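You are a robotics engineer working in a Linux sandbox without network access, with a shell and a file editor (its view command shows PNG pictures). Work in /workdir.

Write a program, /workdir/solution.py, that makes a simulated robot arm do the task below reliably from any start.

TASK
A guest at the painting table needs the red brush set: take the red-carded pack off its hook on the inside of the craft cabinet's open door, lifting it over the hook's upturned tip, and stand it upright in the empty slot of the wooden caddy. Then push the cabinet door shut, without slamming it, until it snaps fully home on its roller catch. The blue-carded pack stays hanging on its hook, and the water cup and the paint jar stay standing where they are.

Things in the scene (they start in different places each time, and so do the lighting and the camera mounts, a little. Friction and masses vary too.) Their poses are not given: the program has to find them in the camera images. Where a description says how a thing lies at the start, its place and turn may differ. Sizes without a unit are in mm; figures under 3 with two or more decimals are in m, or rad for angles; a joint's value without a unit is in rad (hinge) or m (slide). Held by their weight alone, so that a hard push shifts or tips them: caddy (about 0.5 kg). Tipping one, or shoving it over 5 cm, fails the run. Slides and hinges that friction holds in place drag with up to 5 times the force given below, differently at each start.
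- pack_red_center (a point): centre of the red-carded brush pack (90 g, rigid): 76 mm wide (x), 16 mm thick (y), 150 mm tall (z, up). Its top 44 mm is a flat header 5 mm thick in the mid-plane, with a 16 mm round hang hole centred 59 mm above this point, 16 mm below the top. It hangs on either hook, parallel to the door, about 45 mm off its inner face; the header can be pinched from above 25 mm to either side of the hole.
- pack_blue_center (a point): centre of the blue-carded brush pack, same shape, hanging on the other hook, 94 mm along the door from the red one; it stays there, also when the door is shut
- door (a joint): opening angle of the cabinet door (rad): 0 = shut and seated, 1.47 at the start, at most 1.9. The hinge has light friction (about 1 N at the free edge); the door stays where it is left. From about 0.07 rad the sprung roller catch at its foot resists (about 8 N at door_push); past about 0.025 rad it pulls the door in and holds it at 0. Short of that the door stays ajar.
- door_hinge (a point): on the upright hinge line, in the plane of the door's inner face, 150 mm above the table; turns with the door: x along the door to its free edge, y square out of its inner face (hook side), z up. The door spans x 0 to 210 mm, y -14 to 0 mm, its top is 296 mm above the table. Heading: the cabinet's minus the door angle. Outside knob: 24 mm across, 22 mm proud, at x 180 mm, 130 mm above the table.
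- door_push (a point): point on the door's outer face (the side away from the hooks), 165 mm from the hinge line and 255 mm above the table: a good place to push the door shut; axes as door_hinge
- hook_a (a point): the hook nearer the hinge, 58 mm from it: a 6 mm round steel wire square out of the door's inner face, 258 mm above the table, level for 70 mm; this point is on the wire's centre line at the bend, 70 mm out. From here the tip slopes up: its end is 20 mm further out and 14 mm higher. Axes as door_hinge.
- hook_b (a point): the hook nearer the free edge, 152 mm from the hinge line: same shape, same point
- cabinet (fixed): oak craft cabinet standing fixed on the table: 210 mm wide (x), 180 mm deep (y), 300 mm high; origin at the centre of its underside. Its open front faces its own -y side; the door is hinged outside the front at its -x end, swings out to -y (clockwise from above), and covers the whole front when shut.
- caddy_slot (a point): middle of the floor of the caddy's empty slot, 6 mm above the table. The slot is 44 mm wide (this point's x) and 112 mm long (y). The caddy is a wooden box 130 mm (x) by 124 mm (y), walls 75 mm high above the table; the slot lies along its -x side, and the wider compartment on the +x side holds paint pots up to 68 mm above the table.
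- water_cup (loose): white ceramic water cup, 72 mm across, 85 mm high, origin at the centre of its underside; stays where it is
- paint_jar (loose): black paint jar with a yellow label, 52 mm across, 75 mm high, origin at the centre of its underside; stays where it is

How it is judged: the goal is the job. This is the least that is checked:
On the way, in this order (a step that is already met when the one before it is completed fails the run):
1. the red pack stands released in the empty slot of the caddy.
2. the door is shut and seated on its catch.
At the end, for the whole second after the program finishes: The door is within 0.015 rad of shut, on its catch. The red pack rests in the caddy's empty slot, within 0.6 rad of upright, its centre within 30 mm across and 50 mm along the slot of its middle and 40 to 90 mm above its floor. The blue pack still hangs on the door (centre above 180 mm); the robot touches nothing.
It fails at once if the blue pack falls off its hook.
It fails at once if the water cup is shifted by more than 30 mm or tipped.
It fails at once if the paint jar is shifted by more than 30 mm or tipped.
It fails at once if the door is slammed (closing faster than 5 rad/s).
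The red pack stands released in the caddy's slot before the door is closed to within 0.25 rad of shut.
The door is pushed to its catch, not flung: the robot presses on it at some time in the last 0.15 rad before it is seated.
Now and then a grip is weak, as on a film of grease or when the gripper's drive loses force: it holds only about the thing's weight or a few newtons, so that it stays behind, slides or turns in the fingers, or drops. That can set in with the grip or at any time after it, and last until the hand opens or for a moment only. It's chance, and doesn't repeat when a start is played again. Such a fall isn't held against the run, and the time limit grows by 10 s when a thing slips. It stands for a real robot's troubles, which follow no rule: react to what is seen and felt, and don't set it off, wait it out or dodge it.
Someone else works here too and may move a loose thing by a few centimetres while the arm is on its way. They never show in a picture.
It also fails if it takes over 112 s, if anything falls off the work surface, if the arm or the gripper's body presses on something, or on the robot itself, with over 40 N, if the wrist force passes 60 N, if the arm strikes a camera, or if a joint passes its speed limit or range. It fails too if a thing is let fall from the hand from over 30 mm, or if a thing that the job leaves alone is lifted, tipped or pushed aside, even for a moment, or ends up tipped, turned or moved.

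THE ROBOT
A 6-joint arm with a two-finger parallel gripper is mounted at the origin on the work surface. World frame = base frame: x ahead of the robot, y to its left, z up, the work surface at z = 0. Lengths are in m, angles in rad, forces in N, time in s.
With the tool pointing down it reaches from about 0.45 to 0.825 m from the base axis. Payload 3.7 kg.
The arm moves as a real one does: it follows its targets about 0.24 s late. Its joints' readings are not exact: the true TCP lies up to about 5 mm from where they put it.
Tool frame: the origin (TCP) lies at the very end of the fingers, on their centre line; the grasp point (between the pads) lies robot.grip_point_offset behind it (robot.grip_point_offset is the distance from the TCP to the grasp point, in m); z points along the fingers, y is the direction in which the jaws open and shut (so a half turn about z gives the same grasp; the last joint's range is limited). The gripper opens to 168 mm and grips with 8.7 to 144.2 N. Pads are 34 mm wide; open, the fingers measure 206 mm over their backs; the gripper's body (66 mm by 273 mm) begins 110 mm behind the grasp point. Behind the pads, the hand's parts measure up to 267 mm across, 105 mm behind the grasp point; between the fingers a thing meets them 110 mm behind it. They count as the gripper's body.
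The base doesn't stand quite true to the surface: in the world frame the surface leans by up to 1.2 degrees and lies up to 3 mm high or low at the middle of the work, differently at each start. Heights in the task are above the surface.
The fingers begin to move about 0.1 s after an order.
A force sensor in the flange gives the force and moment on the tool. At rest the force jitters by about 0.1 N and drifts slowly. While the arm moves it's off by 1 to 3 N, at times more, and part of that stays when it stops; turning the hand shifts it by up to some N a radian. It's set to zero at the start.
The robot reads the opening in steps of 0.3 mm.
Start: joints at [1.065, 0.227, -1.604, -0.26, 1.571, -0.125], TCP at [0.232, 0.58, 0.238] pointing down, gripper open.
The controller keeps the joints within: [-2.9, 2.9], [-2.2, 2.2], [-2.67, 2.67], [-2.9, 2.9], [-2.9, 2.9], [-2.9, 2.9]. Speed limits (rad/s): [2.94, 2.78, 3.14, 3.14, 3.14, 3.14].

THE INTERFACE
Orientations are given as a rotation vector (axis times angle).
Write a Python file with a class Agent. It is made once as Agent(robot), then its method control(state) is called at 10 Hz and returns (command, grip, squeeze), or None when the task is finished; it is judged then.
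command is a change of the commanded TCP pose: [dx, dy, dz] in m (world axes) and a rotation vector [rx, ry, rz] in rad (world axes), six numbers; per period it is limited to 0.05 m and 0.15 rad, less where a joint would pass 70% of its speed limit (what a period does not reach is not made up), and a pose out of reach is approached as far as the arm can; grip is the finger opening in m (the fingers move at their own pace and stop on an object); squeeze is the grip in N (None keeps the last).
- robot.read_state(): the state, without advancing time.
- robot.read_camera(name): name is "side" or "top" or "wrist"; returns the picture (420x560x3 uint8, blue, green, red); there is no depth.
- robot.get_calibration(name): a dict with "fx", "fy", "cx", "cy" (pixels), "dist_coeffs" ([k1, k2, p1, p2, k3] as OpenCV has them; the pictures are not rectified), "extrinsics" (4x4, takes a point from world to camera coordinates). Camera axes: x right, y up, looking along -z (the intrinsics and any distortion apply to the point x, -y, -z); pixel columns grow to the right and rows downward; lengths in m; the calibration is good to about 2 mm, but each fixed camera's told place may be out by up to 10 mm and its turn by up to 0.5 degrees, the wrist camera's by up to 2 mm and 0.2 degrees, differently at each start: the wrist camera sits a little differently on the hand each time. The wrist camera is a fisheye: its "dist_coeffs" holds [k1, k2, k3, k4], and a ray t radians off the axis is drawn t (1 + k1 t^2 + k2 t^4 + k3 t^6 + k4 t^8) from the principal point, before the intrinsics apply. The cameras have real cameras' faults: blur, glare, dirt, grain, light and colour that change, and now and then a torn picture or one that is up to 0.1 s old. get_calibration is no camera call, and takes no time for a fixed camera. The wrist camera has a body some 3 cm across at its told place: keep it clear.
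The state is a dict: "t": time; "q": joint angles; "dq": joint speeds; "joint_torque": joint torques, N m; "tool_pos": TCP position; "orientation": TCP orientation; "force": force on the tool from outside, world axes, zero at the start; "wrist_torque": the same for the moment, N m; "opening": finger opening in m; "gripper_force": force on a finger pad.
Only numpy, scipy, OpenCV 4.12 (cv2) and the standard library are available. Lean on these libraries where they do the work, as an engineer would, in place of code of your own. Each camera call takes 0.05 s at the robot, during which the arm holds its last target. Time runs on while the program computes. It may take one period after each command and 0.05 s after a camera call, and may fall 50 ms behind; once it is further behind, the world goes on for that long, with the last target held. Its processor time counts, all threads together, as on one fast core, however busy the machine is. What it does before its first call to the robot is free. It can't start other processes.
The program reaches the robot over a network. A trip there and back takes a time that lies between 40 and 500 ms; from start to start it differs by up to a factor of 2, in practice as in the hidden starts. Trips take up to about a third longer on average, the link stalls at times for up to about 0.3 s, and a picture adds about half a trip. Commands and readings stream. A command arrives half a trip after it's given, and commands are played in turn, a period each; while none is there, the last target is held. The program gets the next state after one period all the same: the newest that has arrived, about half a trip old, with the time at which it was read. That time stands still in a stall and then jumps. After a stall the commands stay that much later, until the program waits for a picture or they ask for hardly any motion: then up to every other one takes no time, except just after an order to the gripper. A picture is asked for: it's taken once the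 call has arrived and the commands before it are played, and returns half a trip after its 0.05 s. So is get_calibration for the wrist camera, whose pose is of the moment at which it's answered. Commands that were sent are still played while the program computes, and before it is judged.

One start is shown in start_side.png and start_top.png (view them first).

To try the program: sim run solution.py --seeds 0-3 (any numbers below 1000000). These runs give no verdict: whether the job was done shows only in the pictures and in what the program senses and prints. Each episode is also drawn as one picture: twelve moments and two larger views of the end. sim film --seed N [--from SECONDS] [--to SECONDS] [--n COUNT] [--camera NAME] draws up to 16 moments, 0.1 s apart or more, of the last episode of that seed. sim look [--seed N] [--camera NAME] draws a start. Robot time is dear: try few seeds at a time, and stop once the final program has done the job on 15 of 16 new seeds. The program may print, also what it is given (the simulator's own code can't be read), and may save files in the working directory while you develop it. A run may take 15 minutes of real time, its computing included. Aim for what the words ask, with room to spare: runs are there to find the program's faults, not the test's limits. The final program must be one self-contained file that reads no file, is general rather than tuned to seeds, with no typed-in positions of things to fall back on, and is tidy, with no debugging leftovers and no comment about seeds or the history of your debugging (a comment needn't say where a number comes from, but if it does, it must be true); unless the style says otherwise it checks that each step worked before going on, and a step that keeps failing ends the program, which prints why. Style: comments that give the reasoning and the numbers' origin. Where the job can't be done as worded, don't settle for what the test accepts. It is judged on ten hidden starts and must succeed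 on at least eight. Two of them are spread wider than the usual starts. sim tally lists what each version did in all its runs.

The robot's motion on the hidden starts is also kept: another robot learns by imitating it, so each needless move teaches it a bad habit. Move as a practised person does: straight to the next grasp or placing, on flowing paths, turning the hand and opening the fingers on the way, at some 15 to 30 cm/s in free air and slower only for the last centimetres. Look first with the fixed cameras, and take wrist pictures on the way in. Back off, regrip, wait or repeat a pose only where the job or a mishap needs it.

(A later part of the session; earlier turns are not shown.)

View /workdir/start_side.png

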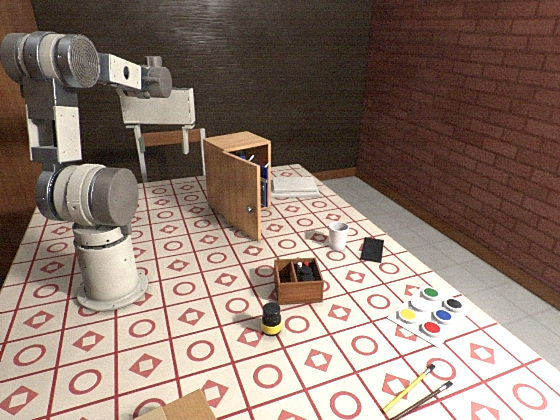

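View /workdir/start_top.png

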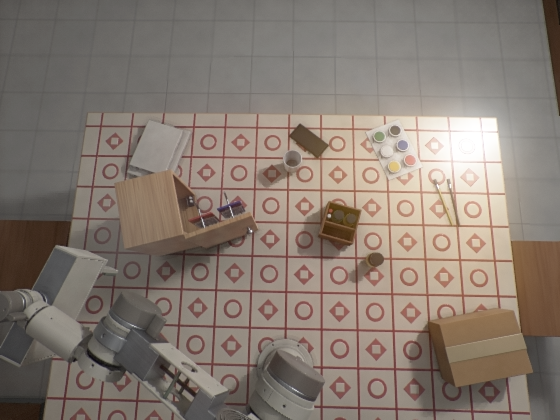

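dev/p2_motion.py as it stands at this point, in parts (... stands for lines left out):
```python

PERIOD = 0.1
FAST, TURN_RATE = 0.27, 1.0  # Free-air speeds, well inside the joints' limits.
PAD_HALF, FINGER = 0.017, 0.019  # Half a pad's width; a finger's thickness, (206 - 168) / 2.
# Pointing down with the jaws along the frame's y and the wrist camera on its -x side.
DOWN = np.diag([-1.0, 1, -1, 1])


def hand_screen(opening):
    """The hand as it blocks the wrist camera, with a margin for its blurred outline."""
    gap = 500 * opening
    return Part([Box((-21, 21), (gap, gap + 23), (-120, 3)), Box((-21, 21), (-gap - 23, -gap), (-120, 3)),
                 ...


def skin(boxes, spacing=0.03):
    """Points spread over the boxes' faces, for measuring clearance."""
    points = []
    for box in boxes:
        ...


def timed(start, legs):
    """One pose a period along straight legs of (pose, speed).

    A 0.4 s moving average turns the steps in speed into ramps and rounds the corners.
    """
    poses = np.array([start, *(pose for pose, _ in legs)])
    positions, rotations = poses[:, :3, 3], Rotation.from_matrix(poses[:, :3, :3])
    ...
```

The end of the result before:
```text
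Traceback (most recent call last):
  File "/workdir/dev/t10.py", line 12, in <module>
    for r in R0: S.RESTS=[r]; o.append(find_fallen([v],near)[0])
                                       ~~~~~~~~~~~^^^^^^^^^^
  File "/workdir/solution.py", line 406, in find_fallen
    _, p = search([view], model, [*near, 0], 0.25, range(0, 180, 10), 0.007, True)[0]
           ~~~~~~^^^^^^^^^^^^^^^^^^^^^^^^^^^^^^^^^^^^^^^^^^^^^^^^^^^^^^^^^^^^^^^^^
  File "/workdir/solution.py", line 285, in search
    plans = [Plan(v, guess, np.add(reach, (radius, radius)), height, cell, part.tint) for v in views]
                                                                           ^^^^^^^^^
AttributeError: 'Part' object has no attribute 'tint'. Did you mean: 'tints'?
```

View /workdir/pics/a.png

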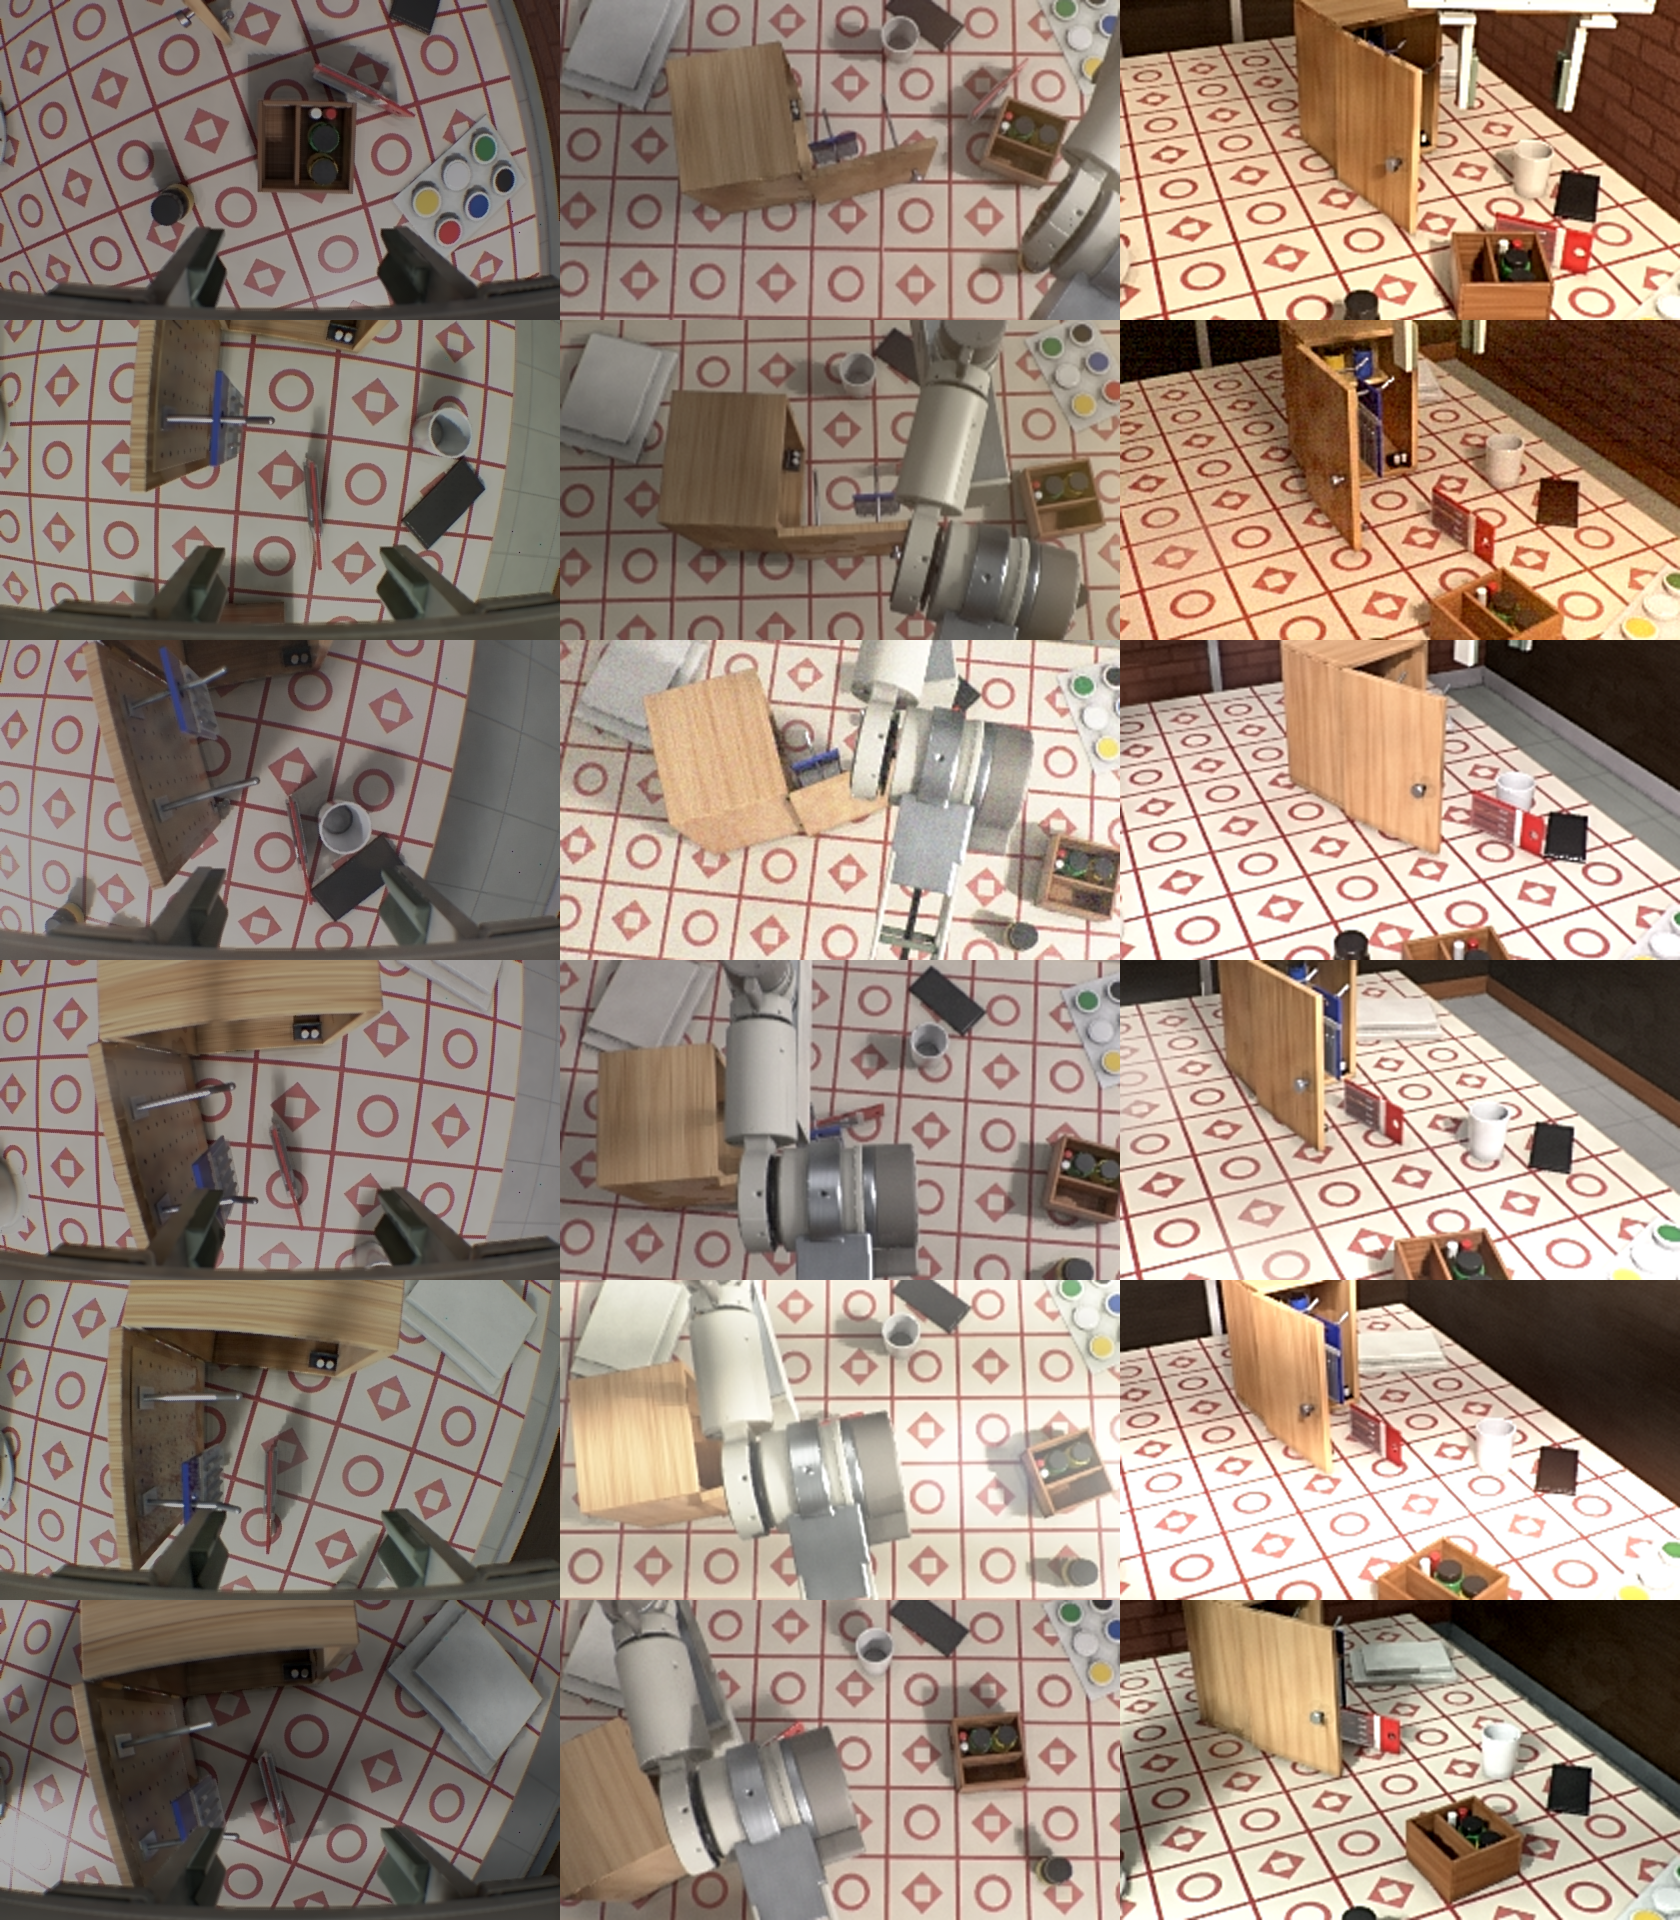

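```bash
cd /workdir; sed -i 's/        self.boxes = boxes$/        self.boxes, self.tint = boxes, tint/; /self.tints = np.tile/d; s/np.vstack(\[part.tints for/np.vstack([np.tile(part.tint, (len(part.points), 1)) for/' dev/p1_vision.py; sh dev/build.sh; export OPENBLAS_NUM_THREADS=1; python3 dev/t10.py
```

View /workdir/pics/a.png

```text
3 [0.55 0.22 0.44 0.62 0.51 0.22] [ 0.6947 -0.2245  0.      5.5851] 0.57 [ 0.6987 -0.2165  0.      5.5327] [ 0.6983 -0.2176  0.0003  5.5096] 0.38 0.61
4 [0.45 0.28 0.49 0.84 0.54 0.54] [ 0.6354 -0.1193  0.      4.8869] 0.71 [ 0.6434 -0.1093  0.      4.8869] [ 0.6434 -0.1096 -0.0003  4.9016] 0.44 0.61
[(0.9, 0.168112, 0.0), (1.4, 0.168112, 0.0), (6.1, 0.026144, 0.0), (8.6, 0.004864, 3.1668809428811073), (11.7, 0.026144, 0.0), (14.2, 0.004864, 29.996231496334076), (19.0, 0.10001600000000001, 0.0), (19.6, 0.10001600000000001, 0.0), (20.2, 0.10001600000000001, 0.0)]
9 [0.17 0.18 0.33 0.77 0.44 0.56] [ 0.7388 -0.0437  0.      5.1487] 0.67 [ 0.7548 -0.0337  0.      5.0964] [ 0.7545 -0.0315 -0.0006  5.1083] 0.49 0.62
10 [0.61 0.42 0.49 0.75 0.46 0.52] [0.5895 0.1175 0.     5.0615] 0.65 [0.5875 0.1015 0.     5.0615] [ 0.589   0.0997 -0.0006  5.0604] 0.32 0.6
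11 [0.17 0.14 0.22 0.83 0.55 0.53] [0.593  0.139  0.     4.9742] 0.69 [0.591  0.133  0.     4.9742] [ 0.5904  0.1376 -0.0011  4.9633] 0.39 0.62
12 [0.32 0.17 0.1  0.42 0.46 0.5 ] [0.5802 0.1136 0.     0.7854] 0.12 [0.5942 0.1436 0.     0.576 ] [0.6005 0.1449 0.0018 0.5747] 0.22 0.64
0 [0.126] [-0.07  0.08]; 1 [0.147] [ 0.11 -0.15]; 2 [0.215] [-0.15  0.13]; 3 [0.11] [-0.09  0.13]; 4 [0.211] [ 0.14 -0.09]; 5 [0.19] [-0.16  0.15]; 6 [0.092] [-0.14  0.15]; 7 [0.067] [ 0.12 -0.11]; 8 [0.226] [-0.11  0.15]; 9 [0.283] [-0.18  0.14]; 10 [0.306] [ 0.16 -0.13]; 11 [0.345] [ 0.09 -0.12]; 12 [0.24] [ 0.15 -0.16]; 13 [0.168] [ 0.15 -0.07]; 14 [0.065] [ 0.16 -0.13]; 15 [0.212] [ 0.12 -0.14]; 16 [0.166] [ 0.14 -0.19]; 17 [0.176] [ 0.1  -0.18]; 18 [0.115] [ 0.13 -0.17]; 19 [0.328] [ 0.04 -0.1 ]; 20 [0.064] [-0.17  0.16]; 21 [0.238] [-0.14  0.11]; 22 [0.174] [ 0.15 -0.13]; 23 [0.081] [ 0.14 -0.12];
```

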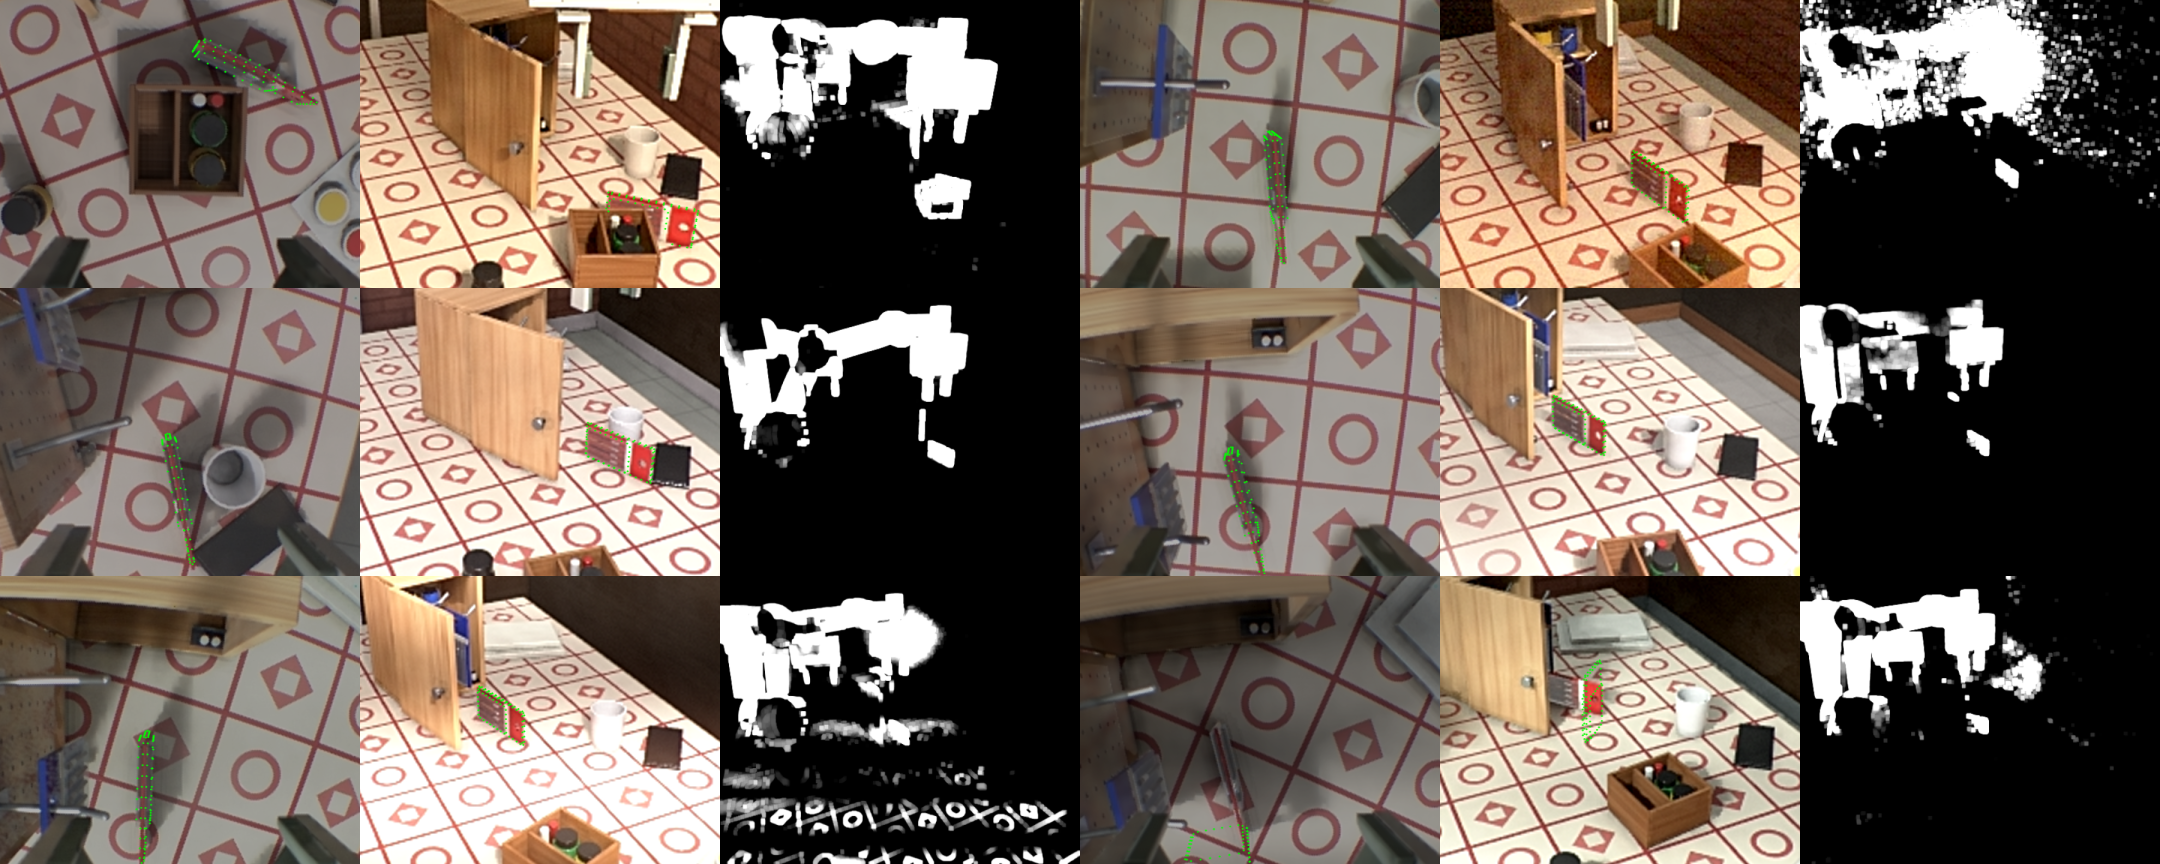

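```bash
cd /workdir; python3 - <<'E'
s=open('dev/p1_vision.py').read()
a=s.index('def find_fallen'); b=s.index('def tint_end')
s=s[:a]+'''def find_fallen(views, near):
    """Score, model and parameters of the red pack on the table. The wrist view comes first."""
    patch = np.array([[(x, 0, z) for x in (-0.025, -0.015, 0.015, 0.025)] for z in (0.048, 0.062)])
    found = []
    for rest in RESTS:
        model = fallen_model(rest)
        _, p = search(views, model, [*near, 0], 0.25, range(0, 180, 8), 0.005)[0]
        score, p = search(views, model, p, 0.02, range(-6, 7, 3), 0.003)[0]
        # Its outline is the same end for end, but only the header is red all over.
        head_redder = 0.0
        for view in views:
            weight, q = search([view], model, p, 0.02, [0], 0.003)[0]
            head, foot = (view.sample(view.project(apply(model(q)[0][1], end * patch))) @ RED
                          for end in (1, -1))
            head_redder += weight ** 2 * (head - foot).mean()
        if head_redder < 0:
            p[3] += np.pi
        found.append((score, model, p))
    return max(found, key=lambda f: f[0])


def card_ridge(view, pack, tint, span):
    """Look for an upright card's top edge within span of this pose, along its y.

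    Returns by how much its tint stands out from 10 mm to both sides, and its offset.
    """
    offsets = np.arange(-span - 0.01, span + 0.0105, 0.001)
    strip = [[(x, y, HEADER_BOX.hi[2]) for x in np.linspace(-0.028, 0.028, 15)] for y in offsets]
    level = np.median(view.sample(view.project(apply(pack, strip))) @ tint, axis=1)
    level = uniform_filter1d(level, 5)
    ridge = level[10:-10] - np.maximum(level[:-20], level[20:])
    return ridge.max(), offsets[10 + ridge.argmax()]


'''+s[b:]
open('dev/p1_vision.py','w').write(s)
E
cat > dev/p2_motion.py <<'E'

# -------------------------------------------------------------------- motion

PERIOD = 0.1
FAST, TURN_RATE = 0.27, 1.0  # Free-air speeds, well inside the joints' limits.
PAD_HALF, FINGER = 0.017, 0.019  # Half a pad's width; a finger's thickness, (206 - 168) / 2 mm.
# Pointing down with the jaws along the frame's y and the wrist camera on its -x side.
DOWN = np.diag([-1.0, 1, -1, 1])
# The arm's dimensions, fitted to its joint and TCP readings.
SHOULDER_Z, SIDESTEP = 0.3096, 0.078
UPPER_ARM, FOREARM, WRIST_LINK, TOOL_LINK = 0.3346, 0.3257, 0.2302, 0.3134


def stack_poses(positions, rotations):
    poses = np.tile(np.eye(4), (len(positions), 1, 1))
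    poses[:, :3, :3], poses[:, :3, 3] = rotations.as_matrix(), positions
    return poses


def tool_pose(state):
    return stack_poses([state["tool_pos"]], Rotation.from_rotvec([state["orientation"]]))[0]


class Posture:
    """How the arm stands at each of some tool poses."""

    def __init__(self, poses):
        self.poses = poses = np.reshape(poses, (-1, 4, 4))
        wrist = poses[:, :3, 3] - TOOL_LINK * poses[:, :3, 2]
        radius = np.maximum(np.hypot(wrist[:, 0], wrist[:, 1]), SIDESTEP)
        swing = Rotation.from_euler("z", np.arctan2(wrist[:, 1], wrist[:, 0]) - np.arcsin(SIDESTEP / radius))
        # The wrist link's dip, its roll, and the hand's spin (the last joint, negated).
        hand = (swing.inv() * Rotation.from_matrix(poses[:, :3, :3] * (1, -1, -1))).as_euler("YXZ")
        self.angles = np.c_[swing.as_rotvec()[:, 2], hand]
        knuckle = wrist - (swing * Rotation.from_euler("y", hand[:, 0])).apply((WRIST_LINK, 0, 0))
        out, _, up = (swing.inv().apply(knuckle) - SHOULDER_Z * UP).T
        bend = np.arccos(np.clip((out ** 2 + up ** 2 - UPPER_ARM ** 2 - FOREARM ** 2)
                                 / (2 * UPPER_ARM * FOREARM), -1, 1))
        # Inside the joints' ranges, off the singular postures, and with the fourth
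        # joint's housing clear of the table and of the base column.
        self.workable = ((bend > 0.2) & (bend < 2.64) & (np.abs(hand) < (1.2, 1.2, 2.85)).all(1)
                         & (knuckle[:, 2] > 0.14) & ((out > 0.2) | (up > 0.08)))
        self.link = np.linspace(knuckle, wrist, 4, axis=1)

    def clearance(self, points, obstacles):
        """The least distance from the obstacles of the tool-frame points and of the wrist link."""
        hand = points @ self.poses[:, :3, :3].transpose(0, 2, 1) + self.poses[:, None, :3, 3]
        world = np.concatenate([hand, self.link], axis=1)
        radii = np.r_[np.zeros(len(points)), 0.1, 0.05, 0.05, 0.06]  # The link's, judged from pictures.
        return np.min([(box.distance(apply(np.linalg.inv(T), world)) - radii).min(1)
                       for box, T in obstacles], axis=0)


def joint_travel(*poses):
    return np.abs(np.diff(Posture(poses).angles, axis=0)).sum()


def hand_boxes(opening):
    """Two fingers, gripper body and wrist camera, in the tool frame."""
    gap = 500 * opening
    return [Box((-17, 17), (gap, gap + 19), (-116, 0)), Box((-17, 17), (-gap - 19, -gap), (-116, 0)),
            Box((-33, 33), (-137, 137), (-225, -116)), Box((64, 104), (-35, 5), (-240, -200))]


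def hand_screen(opening):
    """The hand as it blocks the wrist camera, with a margin for its blurred outline."""
    gap = 500 * opening
    return Part([Box((-21, 21), (gap, gap + 23), (-120, 3)), Box((-21, 21), (-gap - 23, -gap), (-120, 3)),
                 Box((-200, 36), (-300, 300), (-210, -110))])


def skin(boxes, spacing=0.03):
    """Points spread over the boxes' faces, for measuring clearance."""
    points = []
    for box in boxes:
        ticks = [np.linspace(a, b, int(np.ceil((b - a) / spacing)) + 1) for a, b in zip(box.lo, box.hi)]
        grid = np.array(list(itertools.product(*ticks)))
        points.append(grid[box.distance(grid) > -1e-6])
    return np.vstack(points)


def route(start, goal, leave, arrive, points, obstacles):
    """Legs along the flattest Bezier arc that is clear and within reach, or None.

    It bulges only as far as it must: along leave from the start, along arrive from the goal.
    The hand turns on the way, joint by joint, so never the way round that the last joint can't go.
    """
    t = np.linspace(0, 1, 21)
    basis = np.c_[(1 - t) ** 3, 3 * t * (1 - t) ** 2, 3 * t ** 2 * (1 - t), t ** 3]
    first, last = Posture([start, goal]).angles
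    a, b = start[:3, 3], goal[:3, 3]
    for out, back in sorted(itertools.product((0.03, 0.07, 0.12, 0.2, 0.3, 0.45), repeat=2), key=sum):
        curve = basis @ [a, a + out * leave, b + back * arrive, b]
        gone = np.r_[0, np.linalg.norm(np.diff(curve, axis=0), axis=1).cumsum()]
        angles = first + np.outer(gone / gone[-1], last - first)
        turns = Rotation.from_euler("z", angles[:, 0]) * Rotation.from_euler("YXZ", angles[:, 1:])
        path = Posture(stack_poses(curve, turns * Rotation.from_euler("x", np.pi)))
        if not path.workable[1:].all():
            continue
        room = path.clearance(points, obstacles)
        # 30 mm covers camera error and the lagging arm's corner cutting; the ends may be tighter.
        from_ends = np.minimum(room[0] + 0.1 * gone, room[-1] + 0.1 * (gone[-1] - gone)) - 0.003
        if (room >= np.minimum(0.03, from_ends)).all():
            return [(pose, FAST) for pose in path.poses[1:]]
    return None


def timed(start, legs):
    """One pose a period along straight legs of (pose, speed).

    A 0.4 s moving average turns the steps in speed into ramps and rounds the corners.
    """
    poses = np.array([start, *(pose for pose, _ in legs)])
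    positions, rotations = poses[:, :3, 3], Rotation.from_matrix(poses[:, :3, :3])
    travel = np.linalg.norm(np.diff(positions, axis=0), axis=1) / [speed for _, speed in legs]
    turning = (rotations[1:] * rotations[:-1].inv()).magnitude() / TURN_RATE
    knots = np.r_[0, (np.maximum(travel, turning) + 1e-6).cumsum()]
    fine = np.clip(np.arange(-0.2, knots[-1] + 0.31, PERIOD / 10), 0, knots[-1])
    track = np.c_[fine, np.transpose([np.interp(fine, knots, axis) for axis in positions.T])]
    track = uniform_filter1d(track, 41, axis=0, mode="nearest")[10::10]
    return stack_poses(track[:, 1:], Slerp(knots, rotations)(np.clip(track[:, 0], 0, knots[-1])))

E
cat > dev/p3_task.py <<'E'

# ------------------------------------------------------------------- the job

# The pinch, in the pack's frame. It is on the side towards the door's free edge, as the cabinet
# is in the way on the other. At 27 mm the pads clear the wire by 7 mm and the next pack by 12 mm;
# the fingertips stop 9 mm short of the thick body.
PINCH = frame((0.027, 0, 0.040)) @ DOWN
# Leaves about 10 mm to each side of the header, and as much between a finger's back and the door.
NARROW = 0.026
SQUEEZE = 30.0  # Ample for 90 g held off centre, yet a snagged pack turns in the fingers.
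SLOT_DEPTH = 0.069
HOVER = 0.11  # Of the pack's foot over the slot's floor: 41 mm over the rim, 31 mm over the cup.
CLUTTER = 0.09  # Above the cup, the tallest loose thing.
TOUCH = 5.0  # More than the force sensor is off by in motion.
TRIES = 3

# Grasps for a fallen pack, as (pose in the pack's frame, opening, thickness held). Standing it up
# takes a quarter turn, which is shared between a lean of the hand here and one at the caddy.
# A pack on edge is pinched by its header. A flat one is taken across its width, near enough to
# the header for the fingers to end above the caddy's rim.
FALLEN_GRASPS = [
    (frame((0, 0, z), quarter * np.pi / 2) @ frame((x, 0, 0), lean=(0, np.radians(lean)))
     @ DOWN @ frame(yaw=spin), opening, thickness)
    for quarters, x, z, leans, opening, thickness in (((0, 2), 0.008, 0.05, (0, 35, 45, 60), 0.036, 0.005),
                                                      ((1, 3), 0.004, 0.02, (60,), 0.1, 0.076))
    for quarter, lean, spin in itertools.product(quarters, leans, (0, np.pi))]


class Failure(Exception):
    """A step keeps failing."""


def in_hand(slide=0.0, turn=0.0):
    """The pinched pack in the tool frame, after sliding along x and turning between the pads."""
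    pads = frame((0, 0, -0.015))
    return pads @ frame((slide, 0, 0), lean=(0, turn)) @ np.linalg.inv(PINCH @ pads)


def backed(pose, distance):
    """The tool pose drawn back along the fingers."""
    return pose @ frame((0, 0, -distance))


class Agent:
    """Each step of the job is a generator that yields one command a period."""

    def __init__(self, robot):
        self.robot = robot
        self.state = robot.read_state()
        self.target, self.grip = tool_pose(self.state), self.state["opening"]
        # Asked once, at rest; from then on the camera's pose follows from the tool's.
        self.lens = robot.get_calibration("wrist")
        self.mount = np.linalg.inv(self.target) @ camera_pose(self.lens)
        self.first_views = None  # The fixed cameras' views of the start.
        self.cabinet = self.caddy = None  # Model parameters.
        self.red = None  # Index of the red pack's hook.
        self.held = None  # The pack's pose in the tool frame, while it is in the hand.
        self.aside = None  # The y at which the wrist camera sees the pack, if it is held in PINCH.
        self.facing = None  # The heading the pack is to have in the caddy.
        self.steps = self.job()

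    def control(self, state):
        self.state = state
        try:
            return next(self.steps, None)
        except Failure as reason:
            print("Stopped:", reason)
            return None

    def job(self):
        self.survey()
        placed = (yield from self.fetch_from_hook()) and (yield from self.stand_in_slot())
        for _ in range(TRIES):
            placed = placed or (yield from self.recover())
        if not placed:
            raise Failure("the red pack keeps getting away")
        yield from self.shut_door()
        print("Done: the red pack stands in the caddy and the door is shut.")

    # Moving and sensing

    def command(self, pose):
        shift = pose[:3, 3] - self.target[:3, 3]
        turn = Rotation.from_matrix(pose[:3, :3] @ self.target[:3, :3].T).as_rotvec()
        self.target = pose
        return np.r_[shift, turn], self.grip, SQUEEZE

    def move(self, legs, until=lambda: False):
        """Follow the legs; False if until cut the move short."""
        for pose in timed(self.target, legs):
            if until():
                return False
            yield self.command(pose)
        return True

    def hold(self, periods=3):
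        """Let the arm catch up (it is 0.24 s late), or the fingers move."""
        for _ in range(periods):
            yield self.command(self.target)

    def force_passes(self, limit):
        """A test of whether the force on the tool has changed by limit from what it is now."""
        rest = self.state["force"]
        return lambda: np.linalg.norm(self.state["force"] - rest) > limit

    def hand_empty(self):
        return self.state["opening"] < 0.003  # The header alone keeps the jaws 5 mm apart.

    def grip_weak(self):
        return self.state["gripper_force"] < 0.95 * SQUEEZE  # A sound grip reads within 1%.

    def fixed_view(self, name):
        calibration = self.robot.get_calibration(name)
        return View(self.robot.read_camera(name), calibration, camera_pose(calibration))

    def wrist_view(self):
        image = self.robot.read_camera("wrist")
        self.state = self.robot.read_state()
        tool = tool_pose(self.state)
        return View(image, self.lens, tool @ self.mount, [(hand_screen(self.state["opening"]), tool)])

    # The scene as last seen

    def stocked(self):
        return stocked_model((BLUE_PACK, RED_PACK) if self.red else (RED_PACK, BLUE_PACK))

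    def hanging(self, hook):
        return door_frame(self.cabinet) @ frame((HOOK_X[hook], self.cabinet[7 + hook], PACK_Z))

    def caddy_frame(self):
        return caddy_model(self.caddy)[0][1]

    def obstacles(self):
        (_, cabinet), (_, door) = cabinet_model(self.cabinet)
        return [(CABINET_BOX, cabinet), (DOOR_BOX, door), (KNOB_BOX, door),
                (PACK_BOX, self.hanging(1 - self.red)), (CADDY_BOX, self.caddy_frame()),
                *[(HOOK_BOX, door @ frame((x, 0, HOOK_Z))) for x in HOOK_X]]

    def arc(self, start, goal, arrive=UP, pack=None):
        """Legs of a flowing path for the empty hand, clear also of the red pack at this pose."""
        points = skin(hand_boxes(self.grip) + hand_boxes(self.state["opening"])[:2])
        obstacles = self.obstacles() + ([] if pack is None else [(PACK_BOX, pack)])
        legs = (route(start, goal, UP, arrive, points, obstacles)
                or route(start, goal, UP, UP, points, obstacles))
        if not legs:
            raise Failure("there is no clear path for the hand")
        return legs

    def over_slot(self, height, hand=None):
        """The tool pose that has the pack centred in the slot, its lowest corner this far up.

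        The hand is turned to bring the pack upright, unless it is to stay turned as in this pose.
        """
        slot = self.caddy_frame() @ frame(SLOT)
        if hand is None:
            hand = slot @ frame(yaw=self.facing) @ np.linalg.inv(self.held)
        pack = np.linalg.inv(slot) @ hand @ self.held
        # Of a leaning pack it is the part below the rim that must be centred.
        x, y, _ = apply(pack, (0, 0, PACK_BOX.lo[2] + max(0, SLOT_DEPTH - height) / 2))
        lowest = apply(pack, PACK_BOX.corners)[:, 2].min()
        return frame(slot[:3, :3] @ (-x, -y, height - lowest)) @ hand

    def plan_carry(self, start, held, bulges):
        """The pack's heading in the slot and the legs that take it over there, or None.

        It may face either way, and stand a little askew if the last joint runs out of range.
        """
        points = np.vstack([skin(hand_boxes(NARROW)), apply(held, skin([PACK_BOX]))])
        options = []
        for facing, skew in itertools.product((-np.pi / 2, np.pi / 2), (0, -0.12, 0.12)):
            high, low = (self.caddy_frame() @ frame(SLOT + (PACK_BOX.hi[2] + z) * UP, facing + skew)
                         @ np.linalg.inv(held) for z in (HOVER, 0))
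            ends = Posture([high, low, backed(low, 0.045)])
            if ends.workable.all() and ends.clearance(skin(hand_boxes(0)[2:]), self.obstacles()).min() > 0.015:
                options.append((joint_travel(start, high) + 5 * abs(skew), facing + skew, high))
        for (_, facing, high), (leave, arrive) in itertools.product(sorted(options, key=lambda o: o[0]), bulges):
            legs = route(start, high, leave, arrive, points, self.obstacles())
            if legs:
                return facing, legs
        return None

    # Taking the pack off its hook

    def survey(self):
        """Find the cabinet, the caddy and the red pack's hook with the fixed cameras."""
        for _ in range(TRIES):
            top, side = self.first_views = self.fixed_view("top"), self.fixed_view("side")
            cabinet_score, cabinet = find_cabinet(top, side)
            self.cabinet = np.r_[cabinet, PACK_OUT, PACK_OUT]
            self.red = int(np.argmax([card_ridge(top, T, RED, 0.02)[0] - card_ridge(top, T, BLUE, 0.02)[0]
                                      for T in map(self.hanging, (0, 1))]))
            top.screens = side.screens = cabinet_model(cabinet)  # Its corners look like the caddy's.
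            caddy_score, self.caddy = find_caddy([top, side])
            if min(cabinet_score, caddy_score) > 0.33:  # True matches score about 0.5 or more.
                return
        raise Failure("the fixed cameras do not show the cabinet and the caddy")

    def fetch_from_hook(self, disturbed=False):
        """Pinch the red pack, unhook it and carry it over the slot; False if it is lost."""
        straddling = False
        for _ in range(TRIES + 1):
            straddling = straddling or (yield from self.straddle_header(disturbed))
            disturbed = True
            if not straddling:
                continue
            pinch, self.grip = self.target, 0.0
            yield from self.hold()
            view = self.wrist_view()
            if self.state["opening"] > 0.008:  # The reading may be held up on the link.
                yield from self.hold()
            straddling = not self.hand_empty() and self.state["opening"] < 0.008
            if straddling and not self.grip_weak():
                unhook, carry = self.plan_unhooking(view)
                # Until it is halfway up the tip, a pack that feels loose can be hung back up.
                last_chance = np.linalg.norm(unhook[1][0][:3, 3] - pinch[:3, 3]) + 0.012

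                def trouble():
                    hooked = np.linalg.norm(self.target[:3, 3] - pinch[:3, 3]) < last_chance
                    return self.hand_empty() or (hooked and self.grip_weak())

                if (yield from self.move(unhook + carry, trouble)):
                    return True
                if self.hand_empty():
                    return False
                yield from self.move([(frame(0.002 * UP) @ pinch, 0.04)])
                yield from self.hold(2)
            print("The pinch is not sound; taking it again.")
            self.grip, self.held = NARROW, None
            yield from self.hold()
            yield from self.move([(pinch if straddling else backed(pinch, 0.07), 0.12)])
        raise Failure("the red pack could not be pinched on its hook")

    def straddle_header(self, disturbed):
        """Look from just above, and lower the open fingers over the header; False if not there."""
        self.grip = NARROW
        # Fingertips 30 mm over the door; not so far along it that the cabinet leaves the picture.
        look = frame((min(HOOK_X[self.red], 0.135), PACK_OUT, PACK_Z + 0.092))
        yield from self.move(self.arc(self.target, door_frame(self.cabinet) @ look @ PINCH))
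        yield from self.hold(4)
        if not self.sight_hook(disturbed):
            return False
        # If the pack hangs close in, the finger behind it has less room.
        self.grip = float(np.clip(2 * (self.cabinet[7 + self.red] - FINGER - 0.006), 0.012, NARROW))
        pinch = self.hanging(self.red) @ PINCH
        above = backed(pinch, 0.066)  # Lined up before the fingertips pass the door's top.
        if (yield from self.move([(above, 0.12), (backed(pinch, 0.006), 0.12), (pinch, 0.04)],
                                 self.force_passes(12))):
            yield from self.hold(2)  # Closing while still sinking would press the pack onto the wire.
            return True
        yield from self.move([(above, 0.2)])
        return False

    def sight_hook(self, disturbed):
        """Refine the door and the packs with the wrist camera; False if this is the blue one's hook."""
        guess = self.cabinet
        sigma = [*ROUGH / 2, 0.06, 0.008, 0.008] if disturbed else [*ROUGH, 0.008, 0.004, 0.004]
        for _ in range(TRIES):
            view = self.wrist_view()
            self.cabinet, support = fit([view], self.stocked(), guess, sigma)
            pack = self.hanging(self.red)
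            here, blue = (card_ridge(view, pack, tint, 0.004)[0] for tint in (RED, BLUE))
            red, offset = card_ridge(view, pack, RED, 0.03)
            if support > 0.2 and max(red, blue) > 0.04:  # Good fits have a support near 0.4.
                if blue > max(here, 0.04):
                    self.red = 1 - self.red
                    return False
                if here < 0.3 * red:  # It has been slid along its wire.
                    self.cabinet[7 + self.red] += offset
                return True
        raise Failure("the wrist camera does not show the red pack on its hook")

    def plan_unhooking(self, view):
        """Legs that keep the hole centred on the wire, out and up the tip; and legs on to the caddy.

        The tip leaves under 3 mm of play, so they start from where the closed jaws have put the pack.
        """
        tool = tool_pose(self.state)
        (slide, self.aside), _ = fit([view], lambda p: pack_parts(tool @ frame((*p, 0)) @ in_hand()),
                                     (0, 0), (0.002, 0.0015))
        self.held = in_hand(slide)
        p, _ = fit([view], self.stocked(), self.cabinet, [*ROUGH / 4, 0.004, 0.002, 0.002])
        axes, out = door_frame(self.cabinet)[:3, :3], p[7 + self.red]

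        def at(y):
            rise = HOLE_PLAY + HOOK_SLOPE * max(0, y - HOOK_BEND)
            return frame(axes @ (0, y - out, rise)) @ self.target

        unhook = [(at(y), 0.05) for y in (min(out + 0.012, HOOK_BEND), HOOK_BEND, 0.1)] + [(at(0.12), 0.15)]
        # Swing round the door's free edge, or over it where the arm can't reach that far out.
        bulges = [(axes @ (0.7, 0.7, 0.1), axes @ (-0.3, 0.7, 0.6)), (axes[:, 0], axes[:, 1]), (UP, UP)]
        plan = self.plan_carry(unhook[-1][0], self.held, bulges)
        if not plan:
            raise Failure("there is no clear path from the hook to the caddy")
        self.facing, carry = plan
        return unhook, carry

    # Standing it in the caddy

    def stand_in_slot(self):
        """From over the slot, set the pack down and let go; False unless it then stands there."""
        hand, slipped, rest = None, False, None
        for _ in range(2 * TRIES):
            yield from self.hold()
            view = self.wrist_view()
            if self.hand_empty():
                return False
            rest = self.state["force"][2] if rest is None else rest
            if self.aside is not None and self.sight_pinched(view):
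                print("The pack has shifted in the fingers.")
                # Right it once; if it swings back it hangs loose, and goes in as it hangs.
                hand, slipped = self.target if slipped else None, True
            pack = tool_pose(self.state) @ self.held
            view.screens += pack_parts(pack)
            if not self.sight_caddy(view):
                continue
            foot = apply(np.linalg.inv(self.caddy_frame()) @ pack, PACK_BOX.corners[::2])
            height = foot[:, 2].min() - SLOT[2]
            within = ((foot > SLOT_BOX.lo) & (foot < SLOT_BOX.hi))[:, :2].all()
            if within and height < SLOT_DEPTH + 0.001 and self.state["force"][2] - rest < TOUCH:
                break
            # Orders act too late for the force sensor to stop a descent onto the rim of a caddy
            # that has just been moved. So dip the foot only 4 mm in, which the arm's give
            # (about 6 N/mm) can take, and look again; once it is in, the rim can't get under it.
            clear = SLOT_DEPTH + 0.012
            lift = [(frame((clear + 0.008 - height) * UP) @ self.target, 0.08)] if height < clear else []
            yield from self.move([*lift, (self.over_slot(clear, hand), 0.1),
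                                  (self.over_slot(SLOT_DEPTH - 0.004, hand), 0.06)])
        else:
            raise Failure("the pack could not be lined up with the slot")
        # Only the sound pinch leaves the foot's height well known; else feel for the floor.
        known = self.aside is not None and not slipped and not self.grip_weak()
        slow_from, speed, end = (0.008, 0.03, 0.001) if known else (0.016, 0.008, -0.002)
        yield from self.move([(self.over_slot(SLOT_DEPTH - 0.02, hand), 0.1),
                              (self.over_slot(slow_from, hand), 0.13), (self.over_slot(end, hand), speed)],
                             lambda: self.state["force"][2] - rest > TOUCH)
        yield from self.hold(1)
        self.grip, self.held = self.state["opening"] + NARROW - 0.005, None
        yield from self.hold()
        return any(self.stands_in_slot(self.wrist_view(), 0.018) for _ in range(2))

    def in_slot(self):
        return self.caddy_frame() @ frame(SLOT + PACK_BOX.hi[2] * UP, np.pi / 2)

    def stands_in_slot(self, view, span):
        return card_ridge(view, self.in_slot(), RED, span)[0] > 0.06

    def sight_caddy(self, view):
        """Find the caddy afresh, as someone may have moved it; False if the picture is no good."""
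        _, p = search([view], caddy_model, self.caddy, 0.07, range(-20, 21, 4), 0.003)[0]
        p, support = fit([view], caddy_model, p, ROUGH * (0.5, 0.5, 1, 1, 1, 1))
        if support > 0.25:  # Good fits have about 0.5.
            self.caddy = p
        return support > 0.25

    def sight_pinched(self, view):
        """Measure the pinched pack; True if it has slid or turned between the pads.

        The camera sees it edge on, but the far ends of the red top edge and of the grey
        blister lie 47 mm apart in height, and so give its slide and its turn.
        """
        tool, eye = tool_pose(self.state), self.mount[:3, 3]
        corners = [(-0.038, 0, 0.075), (-0.033, 0, 0.028), (-0.033, 0, -0.06)]
        depths = apply(in_hand(), corners)[:2, 2]
        # The tints are those that best tell red, and grey, from the caddy's wood.
        ends = [tint_end(view, tool, self.aside, depths[0], (1, -2, 1), 0.3),
                tint_end(view, tool, self.aside - 0.006, depths[1], (1, 0, -1), 0.12)]
        if None in ends:
            return False

        def misses(p):
            rays = apply(in_hand(*p), corners) - eye
            top, *blister = rays[:, 0] / rays[:, 2]
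            return 1000 * (eye[0] + (depths - eye[2]) * (top, max(blister)) - ends)

        held = in_hand(*least_squares(misses, (0.0, 0.0), x_scale=(0.01, 0.2)).x)
        foot = (0, 0, PACK_BOX.lo[2])
        moved = np.linalg.norm(apply(held, foot) - apply(self.held, foot)) > 0.01  # Twice the scatter.
        if moved:
            self.held = held
        return moved

    # Getting back a pack that slipped away

    def recover(self):
        """Find the pack that has left the hand and bring it to the slot; True once it stands there."""
        print("The red pack is not in the hand; looking for it.")
        self.grip, self.held, self.aside = max(self.grip, NARROW), None, None
        lost = self.state["tool_pos"]
        yield from self.hold()
        view = yield from self.look_down_on(lost)
        if np.linalg.norm(lost[:2] - self.caddy[:2]) < 0.12:
            self.sight_caddy(view)
        views = [view, self.fixed_view("top"), self.fixed_view("side")]
        for now, before in zip(views[1:], self.first_views):
            now.keep_changes(before)  # Edge on, the pack looks much like a line of the cloth.
        for each in views:
            each.screens += cabinet_model(self.cabinet) + caddy_model(self.caddy)
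        score, model, p = find_fallen(views, (*lost[:2], self.caddy[2]))
        if score > 0.3 and CADDY_BOX.distance(apply(np.linalg.inv(self.caddy_frame()), p[:3])) > 0.005:
            return (yield from self.fetch_fallen(model, p)) and (yield from self.stand_in_slot())
        if np.linalg.norm(lost - self.hanging(self.red)[:3, 3]) < 0.13:
            return (yield from self.fetch_from_hook(True)) and (yield from self.stand_in_slot())
        if self.stands_in_slot(view, 0.045):  # It fell in, and may lean on a wall.
            return True
        raise Failure("the red pack has fallen where it can't be found")

    def look_down_on(self, spot):
        """A wrist view of the table around the spot, with the fingertips above the cabinet's height."""
        pose = door_frame(self.cabinet) @ DOWN
        pose[:3, 3] = *spot[:2] * min(1, 0.76 / np.linalg.norm(spot[:2])), 0.34  # Within reach up there.
        clear = backed(self.target, 0.04)
        yield from self.move([(clear, 0.15), *self.arc(clear, pose)])
        yield from self.hold(4)
        return self.wrist_view()

    def fetch_fallen(self, model, p):
        """Pick the pack off the table and carry it upright over the slot; False if it is lost."""
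        (grasp, opening, thickness), approach, (self.facing, carry) = self.plan_pickup(model(p)[0][1])
        self.grip = opening
        yield from self.move(approach)
        yield from self.hold(4)
        view = self.wrist_view()
        p, _ = fit([view], model, search([view], model, p, 0.015, range(-9, 10, 3), 0.002)[0][1],
                   (0.004, 0.004, 0.003, 0.03))
        pose = model(p)[0][1] @ grasp
        yield from self.move([(backed(pose, 0.05), 0.1), (backed(pose, 0.01), 0.08), (pose, 0.015)],
                             self.force_passes(8))
        yield from self.hold()
        for _ in range(TRIES):
            self.grip = 0.0
            yield from self.hold(9)  # The fingers' travel, and the trip there and back.
            if not self.grip_weak() or self.hand_empty():
                break
            self.grip = opening
            yield from self.hold(5)
        if self.state["opening"] < thickness - 0.002:
            self.grip = opening
            return False
        self.held = np.linalg.inv(grasp)
        return (yield from self.move(carry, self.hand_empty))

    def plan_pickup(self, pack):
        """A grasp for the fallen pack, the legs up to it, and the plan for carrying it off."""
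        table, obstacles = pack[2, 3] - np.ptp(apply(pack, PACK_BOX.corners)[:, 2]) / 2, self.obstacles()

        def effort(option):  # With the camera on the hand's upper side, the hand would hide the caddy.
            return joint_travel(self.target, pack @ option[0]) + 10 * (option[0][2, 0] > 0.1)

        for grasp, opening, thickness in sorted((g for g in FALLEN_GRASPS if (pack @ g[0])[2, 2] < -0.5), key=effort):
            pose, boxes = pack @ grasp, hand_boxes(opening)
            ready = backed(pose, 0.08)
            lifted = backed(pose, -(CLUTTER + 0.03) / pose[2, 2])
            way = Posture([pose, ready, lifted])
            # The cup and the jar are not located, so nothing but the fingers may go below their tops.
            if (apply(pose, skin(boxes[2:]))[:, 2].min() < table + CLUTTER or not way.workable.all()
                    or way.clearance(skin(boxes, 0.015), obstacles).min() < 0.01):
                continue
            approach = route(self.target, ready, UP, -pose[:3, 2], skin(boxes), obstacles + [(PACK_BOX, pack)])
            plan = approach and self.plan_carry(lifted, np.linalg.inv(grasp), [(2 * UP, 2 * UP)])
            if plan:
                return (grasp, opening, thickness), approach, (plan[0], [(lifted, 0.12), *plan[1]])
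        raise Failure("the red pack has fallen where the hand can't get at it")

    # Shutting the door

    def pushing(self, angle, gap=0.0):
        """The tool pose with one finger's corner this far from the outside of the door.

        The hand keeps its heading, and the door rolls round that corner without rubbing.
        At the end the wrist camera looks down on the door and the cabinet's front.
        """
        pose = door_frame(self.cabinet, np.pi / 2 + 0.03) @ DOWN  # The other finger just trails.
        pose[:3, 3] = apply(door_frame(self.cabinet, angle), (0.175, DOOR_BOX.lo[1] - gap, 0.25))
        return pose @ frame((-PAD_HALF, -self.grip / 2 - FINGER, 0))

    def shut_door(self):
        """Sweep the door round, ease it over its catch, then draw back and see that it is flush."""
        angle = self.cabinet[6]
        clear = backed(self.target, 0.045)
        legs = [(clear, 0.15)]
        if self.grip > NARROW + 0.005:  # A wide grip closes only once it is off the pack.
            yield from self.move([(frame(0.05 * UP) @ clear, 0.15)])
            self.grip, legs, clear = NARROW, [], self.target
        legs += self.arc(clear, self.pushing(angle, 0.03), -door_frame(self.cabinet)[:3, 1], self.in_slot())
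        for attempt in range(TRIES):
            legs.append((self.pushing(angle), 0.1))
            legs += [(self.pushing(a), 0.16) for a in np.arange(0.12, angle, 0.06)[::-1]]  # 0.9 rad/s.
            # Aim a little past home, since the arm gives; the watch ends the push at the snap.
            legs += [(self.pushing(min(angle, 0.07)), 0.04), (self.pushing(0), 0.015),
                     (self.pushing(0, -0.006 - 0.002 * attempt), 0.005)]
            yield from self.move(legs, self.catch_watch(20 + 3 * attempt))
            yield from self.move([(frame(0.02 * UP) @ self.pushing(0, 0.04), 0.15)])
            yield from self.hold()
            angle, legs = self.sight_door(), []
            if angle < 0.025:  # The catch lets it rest nowhere between this and home.
                return
            print(f"The door is still {angle:.3f} rad ajar; pushing again.")
        raise Failure("the door does not seat on its catch")

    def sight_door(self):
        """The angle of the nearly shut door."""
        for _ in range(TRIES):
            p, support = fit([self.wrist_view()], cabinet_model, [*self.cabinet[:6], 0.02], [*ROUGH / 3, 0.04])
            if support > 0.15:
                return p[6]
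        raise Failure("the wrist camera does not show whether the door is shut")

    def catch_watch(self, limit):
        """A test that turns true once the catch has resisted and let go, or the force passes limit."""
        home, inward = self.pushing(0)[:3, 3], door_frame(self.cabinet, 0)[:3, 1]
        rest, too_hard, pushes = self.state["force"], self.force_passes(limit), []

        def snapped():
            gap = (home - self.state["tool_pos"]) @ inward
            if gap < 0.035:  # The catch begins at 12 mm; before it, only the hinge drags.
                pushes.append((rest - self.state["force"]) @ inward)
            if gap < 0.006 and len(pushes) > 3:
                drag, peak = np.median(pushes[:3]), max(pushes)
                if peak > drag + 3 and pushes[-1] < drag + 0.3 * (peak - drag):
                    return True
            return too_hard()

        return snapped
E
python3 - <<'E'
s=open('dev/p1_vision.py').read()
s=s.replace("BODY_BOX = Box((-38, 38), (-8, 8), (-75, 31))","PACK_BOX = Box((-38, 38), (-8, 8), (-75, 75))")
s=s.replace("HOOK_X, HOOK_Z =","KNOB_BOX = Box((168, 192), (-36, -14), (118, 142))\nHOOK_BOX = Box((-3, 3), (0, 93), (-3, 17))\nHOOK_X, HOOK_Z =")
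s=s.replace("""            parts.append((HOOK, door @ frame((x, 0, HOOK_Z))))
            if pack:
                parts.append((pack, door @ frame((x, out, PACK_Z))))""","""            parts += [(HOOK, door @ frame((x, 0, HOOK_Z))), (pack, door @ frame((x, out, PACK_Z)))]""")
open('dev/p1_vision.py','w').write(s)
E
sh dev/build.sh; cat > dev/t10.py <<'E'
from util import *
import solution as S
R0=list(RESTS)
for f in [f'd{s}' for s in (3,4,9,10,11,12)]:
    d=pickle.load(open(f'data/{f}.pkl','rb')); P=d['pics']; c=d['cal']; st=P[-3][2]
    w=mk(P[-3][1],c['wrist'],st,tp(st)@d['mount']); V=[w]; scr=cabinet_model(d['cabinet'])+caddy_model(d['caddy']); w.screens+=scr
    for k,n in enumerate(('top','side')):
        v=mk(P[k-2][1],c[n]); v.keep_changes(mk(P[k][1],c[n])); v.screens=scr; V.append(v)
    near=(*st['tool_pos'][:2],0); o=[]
    for r in R0: S.RESTS=[r]; o.append(find_fallen(V,near)[0])
    S.RESTS=R0; t=time.process_time()
    sc,M,p=find_fallen(V,near)
    A=Agent.__new__(Agent); A.cabinet,A.caddy,A.red,A.state,A.target=d['cabinet'],d['caddy'],d['red'],st,tp(st)
    print(f,np.round(o,2),p,round(time.process_time()-t,2), apply(np.linalg.inv(door_frame(A.cabinet)),p[:3]), Posture(tp(st)).angles, st['q'])
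    try:
        g,ap,(fc,ca)=A.plan_pickup(M(p)[0][1]); print('   ok',g[0][:3,2],g[0][2,0],fc,Posture([ap[-1][0],ca[-1][0]]).angles.ravel(),max(l[0][2,3] for l in ca),round(time.process_time()-t,2))
    except Failure as e: print(e)
E
export OPENBLAS_NUM_THREADS=1; python3 dev/t10.py
```

```text
d3 [0.46 0.26 0.42] [ 0.6977 -0.2185  0.      5.5152] 1.44 [ 0.3842  0.1034 -0.0052] [[-0.6159  0.0003  0.0012  1.8377]] [-0.6159  0.2335 -1.2796  0.0581  1.572  -1.8377]
the red pack has fallen where the hand can't get at it
d4 [0.45 0.2  0.3 ] [ 0.6424 -0.1053  0.      4.9044] 1.51 [ 0.2617  0.1547 -0.0038] [[-0.2748  0.0009 -0.0003  1.9397]] [-0.2748  0.1615 -1.3655  0.0447  1.5705 -1.9397]
the red pack has fallen where the hand can't get at it
d9 [0.43 0.21 0.38] [ 0.7548 -0.0347  0.      5.0964] 1.39 [ 0.2706  0.1061 -0.0025] [[-0.0989  0.0056 -0.0005  1.8684]] [-0.0989  0.5797 -0.7878  0.2089  1.5703 -1.8684]
the red pack has fallen where the hand can't get at it
d10 [0.54 0.21 0.36] [0.5865 0.1015 0.     5.0964] 1.59 [ 0.1957  0.1152 -0.0028] [[0.1218 0.0075 0.0088 1.5337]] [ 0.1218  0.1516 -1.3736  0.053   1.5796 -1.5337]
   ok [ 0.866 -0.    -0.5  ] -0.8660254037844386 -1.4507963267948965 [-0.2984  0.3492  0.3985  2.3244 -0.2695 -0.2734 -1.0248  1.8879] 0.26303125 1.61
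d11 [0.47 0.29 0.36] [0.59   0.135  0.     4.9567] 1.43 [0.1985 0.1138 0.0026] [[0.1841 0.011  0.0084 1.6767]] [ 0.1841  0.2438 -1.2577  0.0803  1.5792 -1.6767]
   ok [ 0.7071 -0.     -0.7071] -0.7071067811865475 1.4507963267948965 [-0.38    0.529   0.611   2.3656 -0.9389  0.7437  0.2809 -0.2926] 0.26303125 1.45
d12 [0.29 0.19 0.29] [0.6642 0.3886 0.     0.    ] 1.4 [ 0.0856  0.2704 -0.0012] [[ 0.3078 -0.0028 -0.0046  1.6608]] [ 0.3078  0.2613 -1.2455  0.0613  1.5662 -1.6608]
the red pack has fallen where the hand can't get at it
```

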